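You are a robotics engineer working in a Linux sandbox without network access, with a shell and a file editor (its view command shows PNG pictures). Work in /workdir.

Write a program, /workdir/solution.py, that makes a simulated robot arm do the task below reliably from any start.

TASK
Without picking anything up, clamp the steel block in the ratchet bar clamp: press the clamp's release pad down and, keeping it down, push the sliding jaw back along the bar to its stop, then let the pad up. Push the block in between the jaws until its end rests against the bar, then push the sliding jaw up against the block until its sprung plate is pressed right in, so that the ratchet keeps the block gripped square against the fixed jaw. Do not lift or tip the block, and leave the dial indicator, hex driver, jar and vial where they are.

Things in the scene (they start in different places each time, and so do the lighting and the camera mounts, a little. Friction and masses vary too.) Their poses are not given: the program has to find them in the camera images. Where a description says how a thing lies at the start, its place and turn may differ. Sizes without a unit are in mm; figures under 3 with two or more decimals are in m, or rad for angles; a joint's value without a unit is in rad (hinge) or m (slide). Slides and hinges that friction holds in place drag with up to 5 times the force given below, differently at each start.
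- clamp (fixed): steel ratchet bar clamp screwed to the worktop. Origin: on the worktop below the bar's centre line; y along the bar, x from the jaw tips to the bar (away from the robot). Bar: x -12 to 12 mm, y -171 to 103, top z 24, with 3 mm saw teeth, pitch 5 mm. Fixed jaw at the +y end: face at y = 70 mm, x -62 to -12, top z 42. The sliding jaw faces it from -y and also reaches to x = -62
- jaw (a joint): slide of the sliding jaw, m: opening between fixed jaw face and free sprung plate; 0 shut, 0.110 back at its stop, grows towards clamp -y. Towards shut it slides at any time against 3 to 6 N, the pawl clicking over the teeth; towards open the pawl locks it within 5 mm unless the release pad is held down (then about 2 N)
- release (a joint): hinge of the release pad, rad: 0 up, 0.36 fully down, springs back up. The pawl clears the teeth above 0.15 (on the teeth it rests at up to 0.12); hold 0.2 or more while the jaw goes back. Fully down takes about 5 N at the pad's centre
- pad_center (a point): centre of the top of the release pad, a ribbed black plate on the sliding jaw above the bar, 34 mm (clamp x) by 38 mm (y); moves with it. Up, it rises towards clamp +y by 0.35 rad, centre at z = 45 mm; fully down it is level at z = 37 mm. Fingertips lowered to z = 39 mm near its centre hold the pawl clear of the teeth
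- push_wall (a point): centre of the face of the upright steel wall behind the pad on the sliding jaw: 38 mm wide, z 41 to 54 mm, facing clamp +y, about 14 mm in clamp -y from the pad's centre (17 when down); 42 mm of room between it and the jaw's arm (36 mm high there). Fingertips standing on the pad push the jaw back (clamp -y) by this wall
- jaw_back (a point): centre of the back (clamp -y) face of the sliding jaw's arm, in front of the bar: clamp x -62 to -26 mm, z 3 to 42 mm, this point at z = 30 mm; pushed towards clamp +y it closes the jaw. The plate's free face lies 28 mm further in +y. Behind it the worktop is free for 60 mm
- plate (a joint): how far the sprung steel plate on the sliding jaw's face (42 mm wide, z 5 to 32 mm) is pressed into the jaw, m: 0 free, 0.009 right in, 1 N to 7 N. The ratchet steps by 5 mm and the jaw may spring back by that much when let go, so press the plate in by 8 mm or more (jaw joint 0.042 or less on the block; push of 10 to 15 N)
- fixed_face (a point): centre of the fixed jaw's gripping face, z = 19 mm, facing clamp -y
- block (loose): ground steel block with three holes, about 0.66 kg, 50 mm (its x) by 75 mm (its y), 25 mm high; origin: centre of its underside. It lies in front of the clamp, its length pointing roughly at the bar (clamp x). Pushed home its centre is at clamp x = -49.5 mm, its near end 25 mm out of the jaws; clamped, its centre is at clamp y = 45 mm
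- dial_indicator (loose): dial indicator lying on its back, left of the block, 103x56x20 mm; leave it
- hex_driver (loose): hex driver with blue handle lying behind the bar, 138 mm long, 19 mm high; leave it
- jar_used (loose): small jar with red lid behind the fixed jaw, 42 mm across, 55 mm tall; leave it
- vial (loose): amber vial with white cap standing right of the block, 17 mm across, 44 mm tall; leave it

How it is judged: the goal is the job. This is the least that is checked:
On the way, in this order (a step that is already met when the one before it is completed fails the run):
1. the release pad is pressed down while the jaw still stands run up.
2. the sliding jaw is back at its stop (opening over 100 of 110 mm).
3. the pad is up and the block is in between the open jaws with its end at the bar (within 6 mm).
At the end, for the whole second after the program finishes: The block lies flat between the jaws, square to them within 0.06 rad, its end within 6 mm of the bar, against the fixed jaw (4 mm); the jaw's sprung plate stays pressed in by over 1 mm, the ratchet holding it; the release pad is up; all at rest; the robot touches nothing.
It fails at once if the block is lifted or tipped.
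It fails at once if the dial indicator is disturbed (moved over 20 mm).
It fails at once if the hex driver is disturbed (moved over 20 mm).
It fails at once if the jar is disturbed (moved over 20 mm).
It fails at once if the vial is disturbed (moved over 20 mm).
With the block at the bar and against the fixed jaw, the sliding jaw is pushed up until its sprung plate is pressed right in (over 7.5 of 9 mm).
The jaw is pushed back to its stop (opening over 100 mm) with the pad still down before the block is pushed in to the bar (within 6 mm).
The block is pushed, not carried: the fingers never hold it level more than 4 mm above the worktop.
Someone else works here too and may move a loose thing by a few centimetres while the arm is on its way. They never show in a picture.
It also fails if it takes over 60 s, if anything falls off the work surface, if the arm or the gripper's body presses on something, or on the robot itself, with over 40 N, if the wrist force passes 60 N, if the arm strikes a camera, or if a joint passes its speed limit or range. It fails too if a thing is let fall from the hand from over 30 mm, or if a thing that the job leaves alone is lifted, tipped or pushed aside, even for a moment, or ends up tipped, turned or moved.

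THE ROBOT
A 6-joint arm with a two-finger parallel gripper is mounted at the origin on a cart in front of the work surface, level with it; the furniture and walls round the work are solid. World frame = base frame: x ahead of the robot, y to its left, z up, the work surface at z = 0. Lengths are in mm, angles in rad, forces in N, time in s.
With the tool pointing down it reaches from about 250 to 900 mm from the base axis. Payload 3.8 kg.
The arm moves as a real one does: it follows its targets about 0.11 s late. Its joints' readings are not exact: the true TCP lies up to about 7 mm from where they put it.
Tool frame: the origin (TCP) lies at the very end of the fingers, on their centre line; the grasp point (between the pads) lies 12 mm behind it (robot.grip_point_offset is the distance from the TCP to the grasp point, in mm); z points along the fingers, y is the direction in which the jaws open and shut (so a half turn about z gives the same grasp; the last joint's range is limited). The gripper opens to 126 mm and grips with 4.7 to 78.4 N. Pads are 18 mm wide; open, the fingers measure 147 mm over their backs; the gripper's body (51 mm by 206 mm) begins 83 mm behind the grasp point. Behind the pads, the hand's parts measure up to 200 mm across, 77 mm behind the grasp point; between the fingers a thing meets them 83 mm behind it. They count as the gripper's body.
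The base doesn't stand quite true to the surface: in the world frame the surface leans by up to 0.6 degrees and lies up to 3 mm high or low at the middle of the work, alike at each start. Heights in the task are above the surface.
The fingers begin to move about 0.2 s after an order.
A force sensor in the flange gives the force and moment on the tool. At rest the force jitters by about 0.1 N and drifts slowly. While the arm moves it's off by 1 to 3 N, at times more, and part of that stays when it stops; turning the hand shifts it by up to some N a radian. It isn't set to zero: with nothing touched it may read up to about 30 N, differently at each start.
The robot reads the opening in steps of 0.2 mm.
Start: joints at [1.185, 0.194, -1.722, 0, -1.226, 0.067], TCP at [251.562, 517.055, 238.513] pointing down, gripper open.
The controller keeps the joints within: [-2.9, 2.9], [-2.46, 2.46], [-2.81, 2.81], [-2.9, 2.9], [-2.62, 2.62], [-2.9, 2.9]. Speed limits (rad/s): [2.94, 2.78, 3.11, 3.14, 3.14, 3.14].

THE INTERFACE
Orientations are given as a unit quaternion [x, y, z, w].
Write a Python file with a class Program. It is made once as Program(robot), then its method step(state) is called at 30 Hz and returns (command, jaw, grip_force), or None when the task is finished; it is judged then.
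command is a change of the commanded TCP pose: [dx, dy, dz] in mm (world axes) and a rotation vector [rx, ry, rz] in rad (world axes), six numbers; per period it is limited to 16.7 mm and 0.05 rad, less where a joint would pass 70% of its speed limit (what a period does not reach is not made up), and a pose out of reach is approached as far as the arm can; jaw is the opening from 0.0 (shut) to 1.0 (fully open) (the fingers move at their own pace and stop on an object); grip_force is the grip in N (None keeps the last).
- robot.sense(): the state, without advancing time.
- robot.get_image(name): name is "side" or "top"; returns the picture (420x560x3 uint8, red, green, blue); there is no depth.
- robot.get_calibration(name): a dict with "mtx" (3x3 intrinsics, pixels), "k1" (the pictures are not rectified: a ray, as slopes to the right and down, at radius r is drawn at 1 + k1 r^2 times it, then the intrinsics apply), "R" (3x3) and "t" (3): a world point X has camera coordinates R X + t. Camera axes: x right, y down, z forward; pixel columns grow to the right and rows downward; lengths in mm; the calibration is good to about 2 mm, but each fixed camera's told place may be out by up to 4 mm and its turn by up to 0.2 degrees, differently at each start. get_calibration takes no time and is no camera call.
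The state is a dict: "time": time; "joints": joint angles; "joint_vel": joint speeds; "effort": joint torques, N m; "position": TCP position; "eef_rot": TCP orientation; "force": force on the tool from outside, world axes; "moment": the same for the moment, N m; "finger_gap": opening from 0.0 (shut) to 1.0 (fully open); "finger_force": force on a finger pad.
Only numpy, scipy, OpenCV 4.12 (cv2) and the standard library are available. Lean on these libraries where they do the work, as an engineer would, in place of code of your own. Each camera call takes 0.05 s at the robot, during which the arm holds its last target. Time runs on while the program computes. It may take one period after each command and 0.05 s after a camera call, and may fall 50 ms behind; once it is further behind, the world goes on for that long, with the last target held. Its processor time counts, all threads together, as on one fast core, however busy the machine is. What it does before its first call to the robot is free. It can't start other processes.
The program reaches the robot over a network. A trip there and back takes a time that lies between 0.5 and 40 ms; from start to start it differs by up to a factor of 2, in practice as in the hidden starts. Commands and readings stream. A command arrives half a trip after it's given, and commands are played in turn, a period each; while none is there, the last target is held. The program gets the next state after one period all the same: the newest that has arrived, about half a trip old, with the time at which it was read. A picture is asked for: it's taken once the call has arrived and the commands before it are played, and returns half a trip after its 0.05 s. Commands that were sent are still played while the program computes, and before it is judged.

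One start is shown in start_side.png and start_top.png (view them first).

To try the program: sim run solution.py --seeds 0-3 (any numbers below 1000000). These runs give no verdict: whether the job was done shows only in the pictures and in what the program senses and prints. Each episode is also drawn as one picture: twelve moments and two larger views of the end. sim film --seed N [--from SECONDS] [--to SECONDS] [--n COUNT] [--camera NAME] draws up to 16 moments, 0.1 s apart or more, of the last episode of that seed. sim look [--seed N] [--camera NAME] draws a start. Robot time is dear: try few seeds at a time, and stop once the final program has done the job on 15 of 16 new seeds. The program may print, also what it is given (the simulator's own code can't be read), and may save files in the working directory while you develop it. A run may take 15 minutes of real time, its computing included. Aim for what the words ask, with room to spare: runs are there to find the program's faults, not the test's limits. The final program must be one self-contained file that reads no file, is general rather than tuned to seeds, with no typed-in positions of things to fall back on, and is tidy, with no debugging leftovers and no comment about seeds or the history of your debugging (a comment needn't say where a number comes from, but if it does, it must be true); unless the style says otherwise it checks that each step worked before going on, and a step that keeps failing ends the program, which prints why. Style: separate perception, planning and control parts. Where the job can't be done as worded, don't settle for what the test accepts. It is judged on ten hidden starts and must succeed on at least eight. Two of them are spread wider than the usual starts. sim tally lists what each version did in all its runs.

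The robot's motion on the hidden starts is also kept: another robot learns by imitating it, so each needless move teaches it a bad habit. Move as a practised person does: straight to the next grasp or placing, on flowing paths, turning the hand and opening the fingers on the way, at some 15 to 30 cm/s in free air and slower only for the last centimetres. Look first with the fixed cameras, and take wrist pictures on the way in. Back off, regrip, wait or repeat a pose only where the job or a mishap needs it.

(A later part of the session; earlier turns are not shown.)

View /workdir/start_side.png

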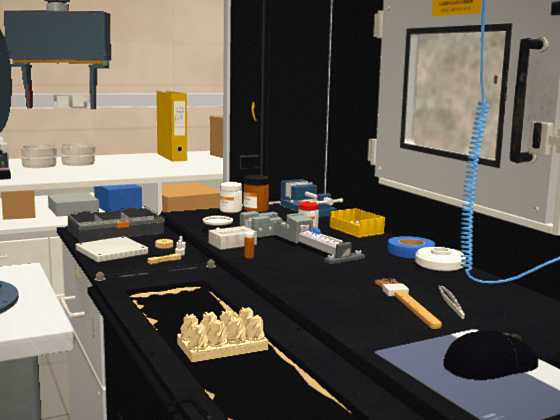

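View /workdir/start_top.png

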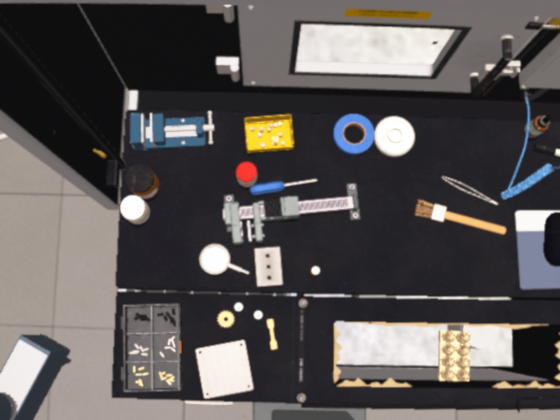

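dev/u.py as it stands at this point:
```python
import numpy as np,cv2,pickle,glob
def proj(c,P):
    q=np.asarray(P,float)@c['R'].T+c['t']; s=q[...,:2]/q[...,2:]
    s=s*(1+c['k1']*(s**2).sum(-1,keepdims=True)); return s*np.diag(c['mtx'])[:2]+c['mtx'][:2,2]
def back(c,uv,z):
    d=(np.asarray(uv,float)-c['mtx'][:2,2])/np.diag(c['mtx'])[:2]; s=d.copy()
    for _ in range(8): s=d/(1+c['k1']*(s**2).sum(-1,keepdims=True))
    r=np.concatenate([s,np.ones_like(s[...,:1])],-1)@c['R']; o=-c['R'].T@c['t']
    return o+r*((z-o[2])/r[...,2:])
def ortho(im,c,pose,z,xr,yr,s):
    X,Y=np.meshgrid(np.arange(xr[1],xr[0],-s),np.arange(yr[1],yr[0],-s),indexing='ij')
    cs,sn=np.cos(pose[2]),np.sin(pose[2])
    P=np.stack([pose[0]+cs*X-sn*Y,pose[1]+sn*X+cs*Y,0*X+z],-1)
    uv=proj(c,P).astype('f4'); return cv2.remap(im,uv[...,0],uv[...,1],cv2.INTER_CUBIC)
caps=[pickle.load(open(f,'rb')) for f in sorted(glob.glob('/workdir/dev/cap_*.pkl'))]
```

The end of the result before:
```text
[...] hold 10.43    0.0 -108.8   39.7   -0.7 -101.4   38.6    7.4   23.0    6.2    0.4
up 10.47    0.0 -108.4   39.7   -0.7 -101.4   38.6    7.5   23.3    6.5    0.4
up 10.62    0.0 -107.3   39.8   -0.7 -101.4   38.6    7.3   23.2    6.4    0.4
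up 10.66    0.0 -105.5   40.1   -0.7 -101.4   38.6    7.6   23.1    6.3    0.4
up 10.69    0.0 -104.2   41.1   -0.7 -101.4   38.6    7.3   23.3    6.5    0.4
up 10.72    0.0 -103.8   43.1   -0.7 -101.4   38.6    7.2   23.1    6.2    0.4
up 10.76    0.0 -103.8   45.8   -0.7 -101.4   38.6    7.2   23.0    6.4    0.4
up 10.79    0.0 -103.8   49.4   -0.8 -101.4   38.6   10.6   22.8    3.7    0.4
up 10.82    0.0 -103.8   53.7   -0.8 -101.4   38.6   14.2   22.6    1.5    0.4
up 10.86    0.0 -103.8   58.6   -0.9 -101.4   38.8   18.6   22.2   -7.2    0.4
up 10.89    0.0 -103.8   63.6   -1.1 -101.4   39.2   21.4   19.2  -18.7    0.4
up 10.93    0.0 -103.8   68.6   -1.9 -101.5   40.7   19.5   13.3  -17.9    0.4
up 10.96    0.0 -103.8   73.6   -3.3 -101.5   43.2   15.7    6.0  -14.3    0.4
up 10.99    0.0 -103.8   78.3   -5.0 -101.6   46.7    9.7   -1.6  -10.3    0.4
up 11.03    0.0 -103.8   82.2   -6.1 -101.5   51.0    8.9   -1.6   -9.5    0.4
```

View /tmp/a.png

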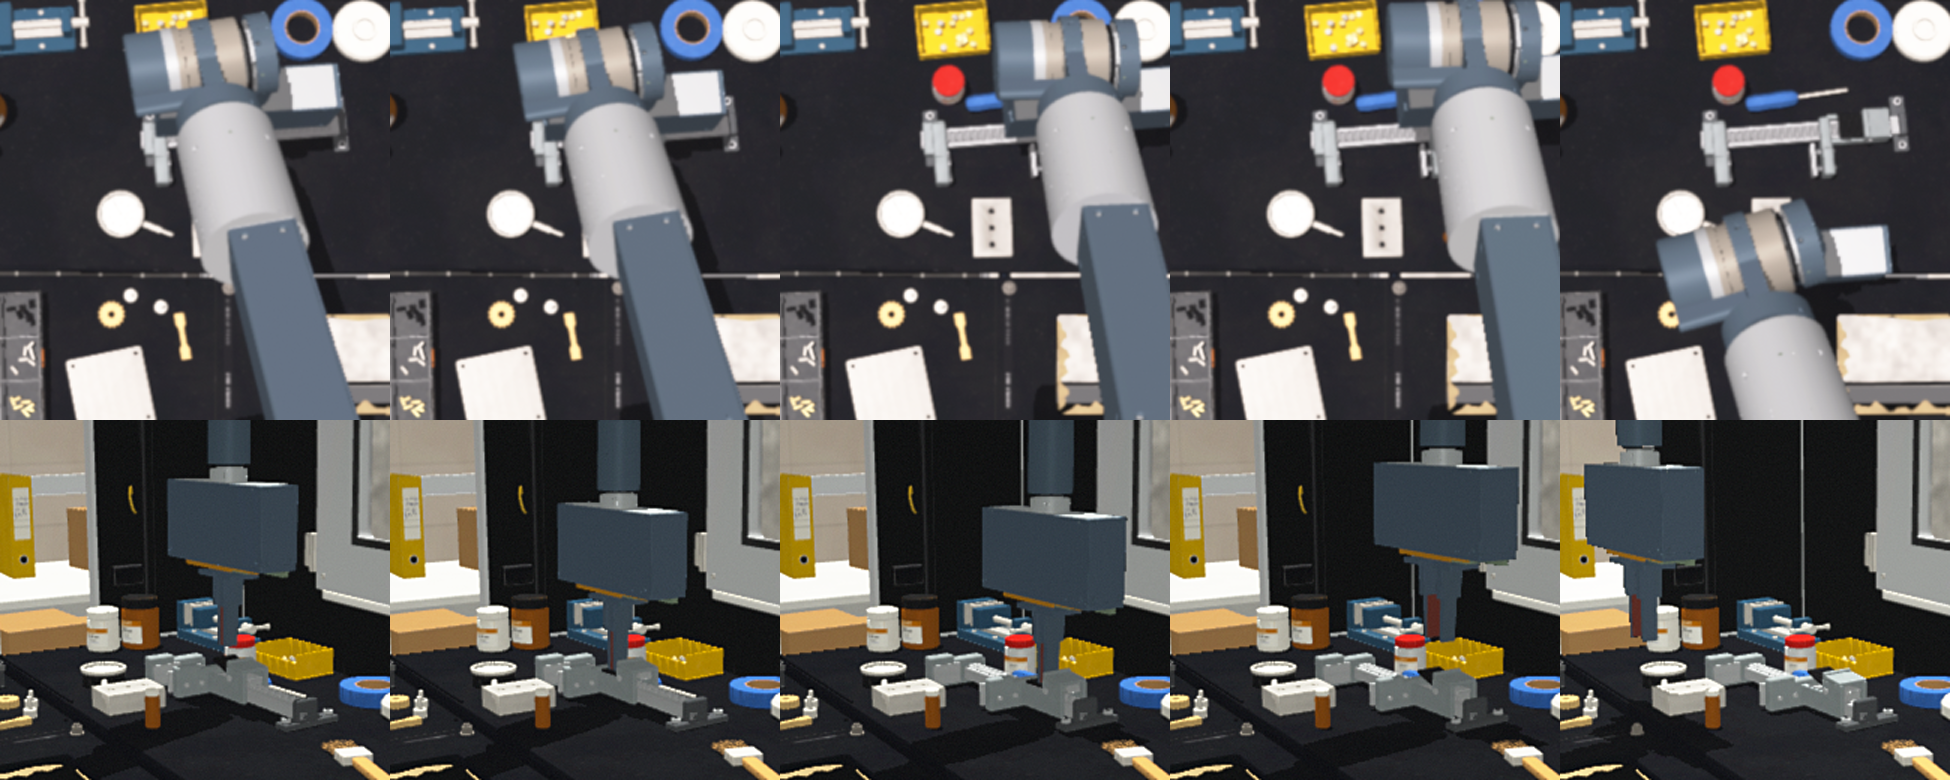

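```bash
cd /workdir; python3 -c "
import pickle,glob,numpy as np,cv2
log,ims,cl,op=pickle.load(open(sorted(glob.glob('/workdir/dev/x_*.pkl'))[-1],'rb'))
for l in log:
    if l[1]>11: print(l[0],'%.2f'%l[1],' '.join('%6.1f'%v for v in l[2:]))
for d in ims: print(d['st']['eef_rot'],d['st']['joints'])
o=[cv2.resize(ims[i]['side'][0][130:260,220:380],None,fx=5,fy=5,interpolation=2) for i in (0,2,3,4)]
cv2.imwrite('/tmp/a.png',(255*(np.vstack([np.hstack(o[:2]),np.hstack(o[2:])])[...,::-1]/255)**.6).astype('u1'))
"
```

View /tmp/a.png

```text
up 11.03    0.0 -103.8   82.2   -6.1 -101.5   51.0    8.9   -1.6   -9.5    0.4
up 11.06    0.0 -103.8   85.3   -6.4 -101.5   56.1    9.3   -0.5   -9.8    0.4
up 11.09    0.0 -103.8   87.6   -6.0 -101.5   61.8    8.8   -2.3  -10.0    0.4
up 11.12    0.0 -103.8   89.1   -4.9 -101.6   67.9    7.9   -1.4   -8.9    0.4
up 11.16    0.0 -103.8   89.7   -3.5 -101.6   74.0    8.0    0.2   -9.4    0.4
up 11.19    0.0 -103.8   90.0   -1.9 -101.7   79.4    8.1    0.0   -8.8    0.4
up 11.22    0.0 -103.8   90.0   -0.5 -101.7   84.0    9.4   -0.4   -7.8    0.4
up 11.26    0.0 -103.8   90.0    0.6 -101.8   87.4    8.8   -1.6   -7.6    0.4
up 11.29    0.0 -103.8   90.0    1.2 -101.8   89.6    8.8   -1.2   -8.0    0.4
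up 11.32    0.0 -103.8   90.0    1.4 -101.8   90.7    8.7   -1.0   -8.4    0.4
up 11.36    0.0 -103.8   90.0    1.3 -101.8   91.1    9.0   -0.9   -8.7    0.4
up 11.39    0.0 -103.8   90.0    0.9 -101.8   90.9    8.7   -0.9   -9.5    0.4
up 11.43    0.0 -103.8   90.0    0.8 -101.8   91.0    9.3   -1.0   -9.1    0.4
up 11.46    0.0 -103.8   90.0    0.6 -101.8   91.0    9.3   -1.0   -9.5    2.1
up 11.49    0.0 -103.8   90.0    0.6 -101.8   91.0    9.0   -0.7   -9.2    6.6
up 11.53    0.0 -103.8   90.0    0.5 -101.8   91.0    9.0   -0.9   -9.4   12.5
up 11.56    0.0 -103.8   90.0    0.5 -101.8   91.0    9.0   -0.9   -9.0   16.2
up 11.59    0.0 -103.8   90.0    0.4 -101.8   91.0    9.1   -0.6   -9.0   18.1
up 11.62    0.0 -103.8   90.0    0.4 -101.8   91.0    9.0   -0.8   -8.9   19.1
up 11.66    0.0 -103.8   90.0    0.4 -101.8   91.0    9.2   -0.6   -8.9   19.5
up 11.69    0.0 -103.8   90.0    0.3 -102.0   91.0    8.9   -0.9   -8.8   19.7
up 11.72   -0.5 -103.5   90.0    0.3 -102.2   91.0    9.3   -1.0   -8.8   19.9
up 11.88   -1.3 -102.9   90.0    0.1 -103.0   91.0    9.1   -1.0   -9.3   19.9
up 11.92   -2.9 -101.9   90.0    0.1 -103.1   91.0    9.5   -1.0   -9.1   19.9
up 11.95   -5.2 -100.3   90.0    0.1 -103.1   91.0    9.5   -0.7   -9.4   19.9
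up 11.98   -8.1  -98.4   90.0    0.1 -103.1   91.0    9.7   -0.8   -9.3   19.9
up 12.02  -11.6  -96.0   90.0    0.2 -103.1   91.3    9.9   -1.2   -9.9   19.9
up 12.05  -15.8  -93.2   90.0   -0.3 -103.0   91.9   10.5   -0.7   -9.5   19.9
up 12.08  -20.6  -89.9   90.0   -2.1 -102.9   92.2   11.2   -1.7   -9.0   19.9
up 12.12  -26.1  -86.2   90.0   -5.3 -101.9   92.3   10.4   -2.3   -8.3   19.9
up 12.15  -32.2  -82.0   90.0   -8.9 -100.2   92.2   11.4   -2.4   -9.1   19.9
up 12.18  -38.9  -77.5   90.0  -13.2  -97.7   91.9   10.8   -1.8   -8.6   19.9
up 12.22  -45.8  -72.8   90.0  -18.5  -94.5   91.6   10.0   -2.3   -8.3   19.9
up 12.25  -52.7  -68.1   90.0  -24.2  -90.9   91.4   10.0   -0.2   -9.1   19.9
up 12.28  -59.6  -63.5   90.0  -30.3  -86.8   91.3    9.9   -0.9   -9.6   19.9
up 12.32  -66.5  -58.8   90.0  -36.8  -82.4   91.3   10.2   -0.9   -9.4   19.9
up 12.35  -73.4  -54.1   90.0  -43.5  -77.9   91.4   10.6   -0.3   -9.6   19.9
up 12.38  -80.3  -49.5   90.0  -50.5  -73.1   91.5    8.9   -0.3   -9.6   19.9
up 12.42  -87.2  -44.8   90.0  -57.5  -68.3   91.6    8.1    0.8   -8.9   19.9
up 12.45  -94.1  -40.1   90.0  -64.5  -63.5   91.7    7.5   -0.6   -7.6   19.9
up 12.48 -101.0  -35.4   90.0  -71.4  -58.7   91.8    8.7    0.4   -8.3   19.9
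up 12.52 -108.0  -30.8   90.0  -78.3  -54.0   91.9    9.1    0.7   -9.3   19.9
up 12.55 -114.9  -26.1   90.0  -85.2  -49.3   92.0    9.2    0.3   -7.8   19.9
up 12.58 -121.8  -21.4   90.0  -92.0  -44.5   92.0    9.5   -0.3   -9.2   19.9
up 12.62 -128.7  -16.8   90.0  -98.9  -39.8   92.1    8.7   -0.3   -7.8   19.9
up 12.65 -135.6  -12.1   90.0 -105.7  -35.1   92.1    9.6   -0.7   -8.4   19.9
up 12.68 -142.5   -7.4   90.0 -112.5  -30.4   92.1    8.7   -1.9   -9.1   19.9
up 12.72 -149.1   -2.9   90.0 -119.4  -25.7   92.1    8.5   -1.9   -9.3   19.9
up 12.75 -155.1    1.1   90.0 -126.3  -21.0   92.1    7.8   -1.6   -7.9   19.9
up 12.78 -160.4    4.7   90.0 -133.1  -16.3   92.1    8.1   -0.6   -8.6   19.9
up 12.82 -165.1    7.9   90.0 -139.9  -11.7   92.1    8.4   -1.5   -9.4   19.9
up 12.85 -169.2   10.7   90.0 -146.6   -7.3   92.2    8.0   -0.7   -8.6   19.9
up 12.88 -172.6   13.0   90.0 -152.8   -3.1   92.1    7.9   -0.2   -8.7   19.9
up 12.92 -175.3   14.8   90.0 -158.6    0.8   92.2    8.6   -1.2   -9.5   19.9
up 12.95 -177.5   16.3   90.0 -163.6    4.3   92.3    8.5   -1.5   -8.2   19.9
up 12.98 -178.9   17.3   90.0 -167.9    7.3   92.3    8.5   -1.5   -8.4   19.9
up 13.02 -179.6   17.7   90.0 -171.4   10.1   92.4    9.2   -2.0   -9.4   19.9
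up 13.05 -180.0   18.0   90.0 -174.1   12.4   92.4    8.8   -1.2   -8.7   19.9
up 13.08 -180.0   18.0   90.0 -176.3   14.4   92.3    9.7   -0.5   -8.4   19.9
up 13.12 -180.0   18.0   90.0 -177.8   15.9   92.3    8.3   -0.1   -8.6   19.9
up 13.15 -180.0   18.0   90.0 -178.7   16.9   92.2    9.2   -1.0   -8.9   19.9
up 13.18 -180.0   18.0   90.0 -179.1   17.6   92.1    8.8   -0.4   -8.6   19.9
up 13.22 -180.0   18.0   90.0 -179.2   18.0   91.9    9.0   -1.0   -9.0   19.9
up 13.25 -180.0   18.0   90.0 -179.0   18.2   92.0    9.4   -0.9   -8.6   19.9
up 13.28 -180.0   18.0   90.0 -178.9   18.2   91.9    8.9   -1.3   -9.1   19.9
up 13.32 -180.0   18.0   90.0 -178.8   18.2   92.0    9.4   -1.4   -8.8   19.9
up 13.35 -180.0   18.0   90.0 -178.8   18.2   92.0    9.1   -1.2   -8.8   19.9
up 13.38 -180.0   18.0   90.0 -178.7   18.3   92.0    9.2   -1.1   -9.0   19.9
[ 9.99156879e-01  4.10526153e-02 -4.61038450e-04  4.80472066e-05] [ 1.78720044e-01  4.77366524e-01 -1.71801595e+00  3.86123225e-05
 -9.47136725e-01  9.65691599e-02]
[ 9.99129530e-01  4.17154354e-02  3.75228923e-05 -5.51724274e-05] [ 1.80146095e-01  5.18676538e-01 -1.72935908e+00  1.26961723e-04
 -8.93467485e-01  9.66114435e-02]
[ 9.98988452e-01  4.49621121e-02  6.61275687e-04 -2.07497526e-04] [ 4.34455124e-02  5.19555606e-01 -1.72626821e+00  5.34735342e-04
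 -8.94446995e-01 -4.68435015e-02]
[ 9.99108219e-01  4.22228167e-02  1.40718026e-05 -2.76973689e-05] [ 4.24291640e-02  4.54494859e-01 -1.69921348e+00  6.63465672e-05
 -9.87856163e-01 -4.20781025e-02]
[ 9.99166952e-01  4.08035802e-02  6.59073393e-04 -1.88655389e-04] [ 2.91965762e-01  1.16648648e-01 -2.13963381e+00  4.90002255e-05
 -8.83939637e-01  2.10304875e-01]
```

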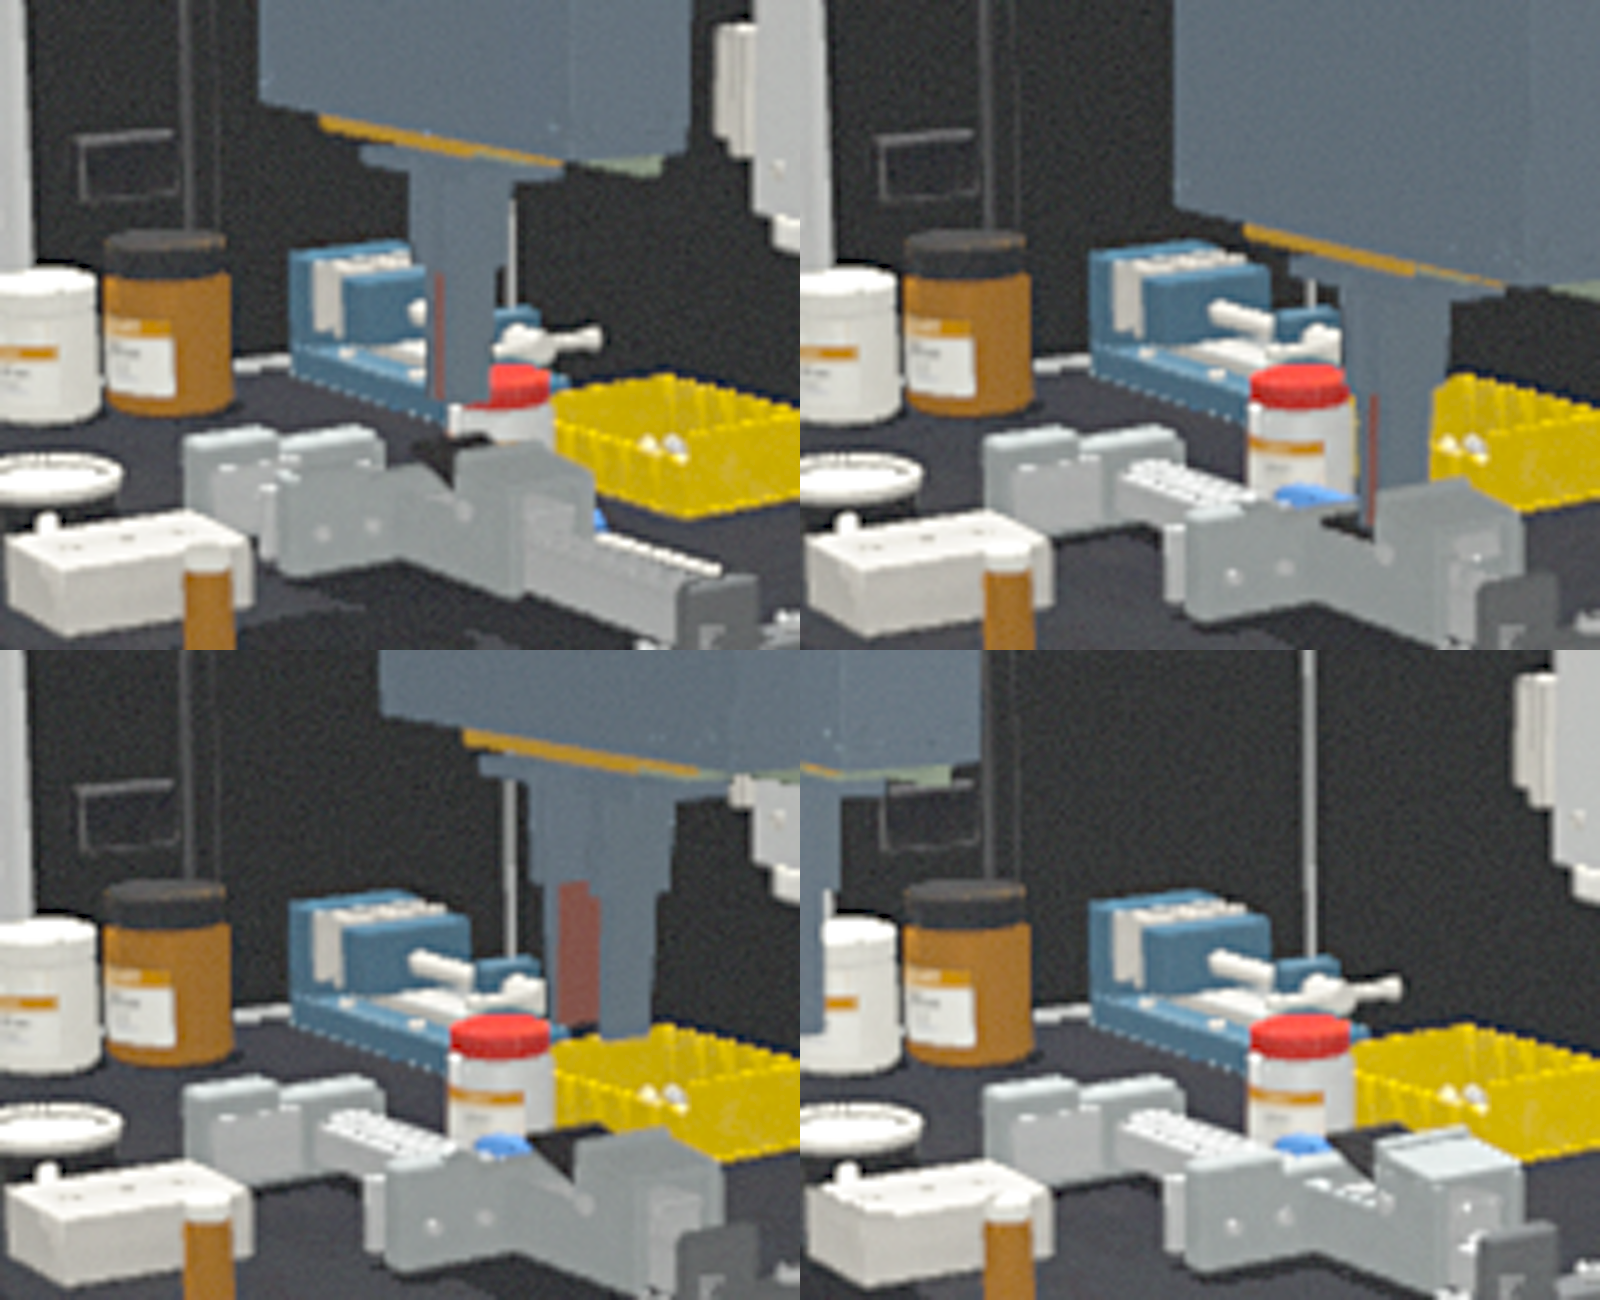

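```bash
cd /workdir/dev; python3 -c "
from u import *
im,c=caps[3]['side']; ti,tc=caps[3]['top']
a=cv2.resize(im[200:300,90:290],None,fx=8,fy=8,interpolation=2); a=(255*(a/255)**.6).astype('u1')
for x,y in [(412,205),(398,166),(385,140),(422,78),(390,235)]:
  for z in (-10,0,10,20,30):
    uv=(proj(c,[x,y,z])-(90,200)+.5)*8; cv2.circle(a,tuple(int(v) for v in uv),3,(255,0,0) if z==0 else (0,255,0),-1)
cv2.imwrite('/tmp/a.png',a[...,::-1])"
```

View /tmp/a.png

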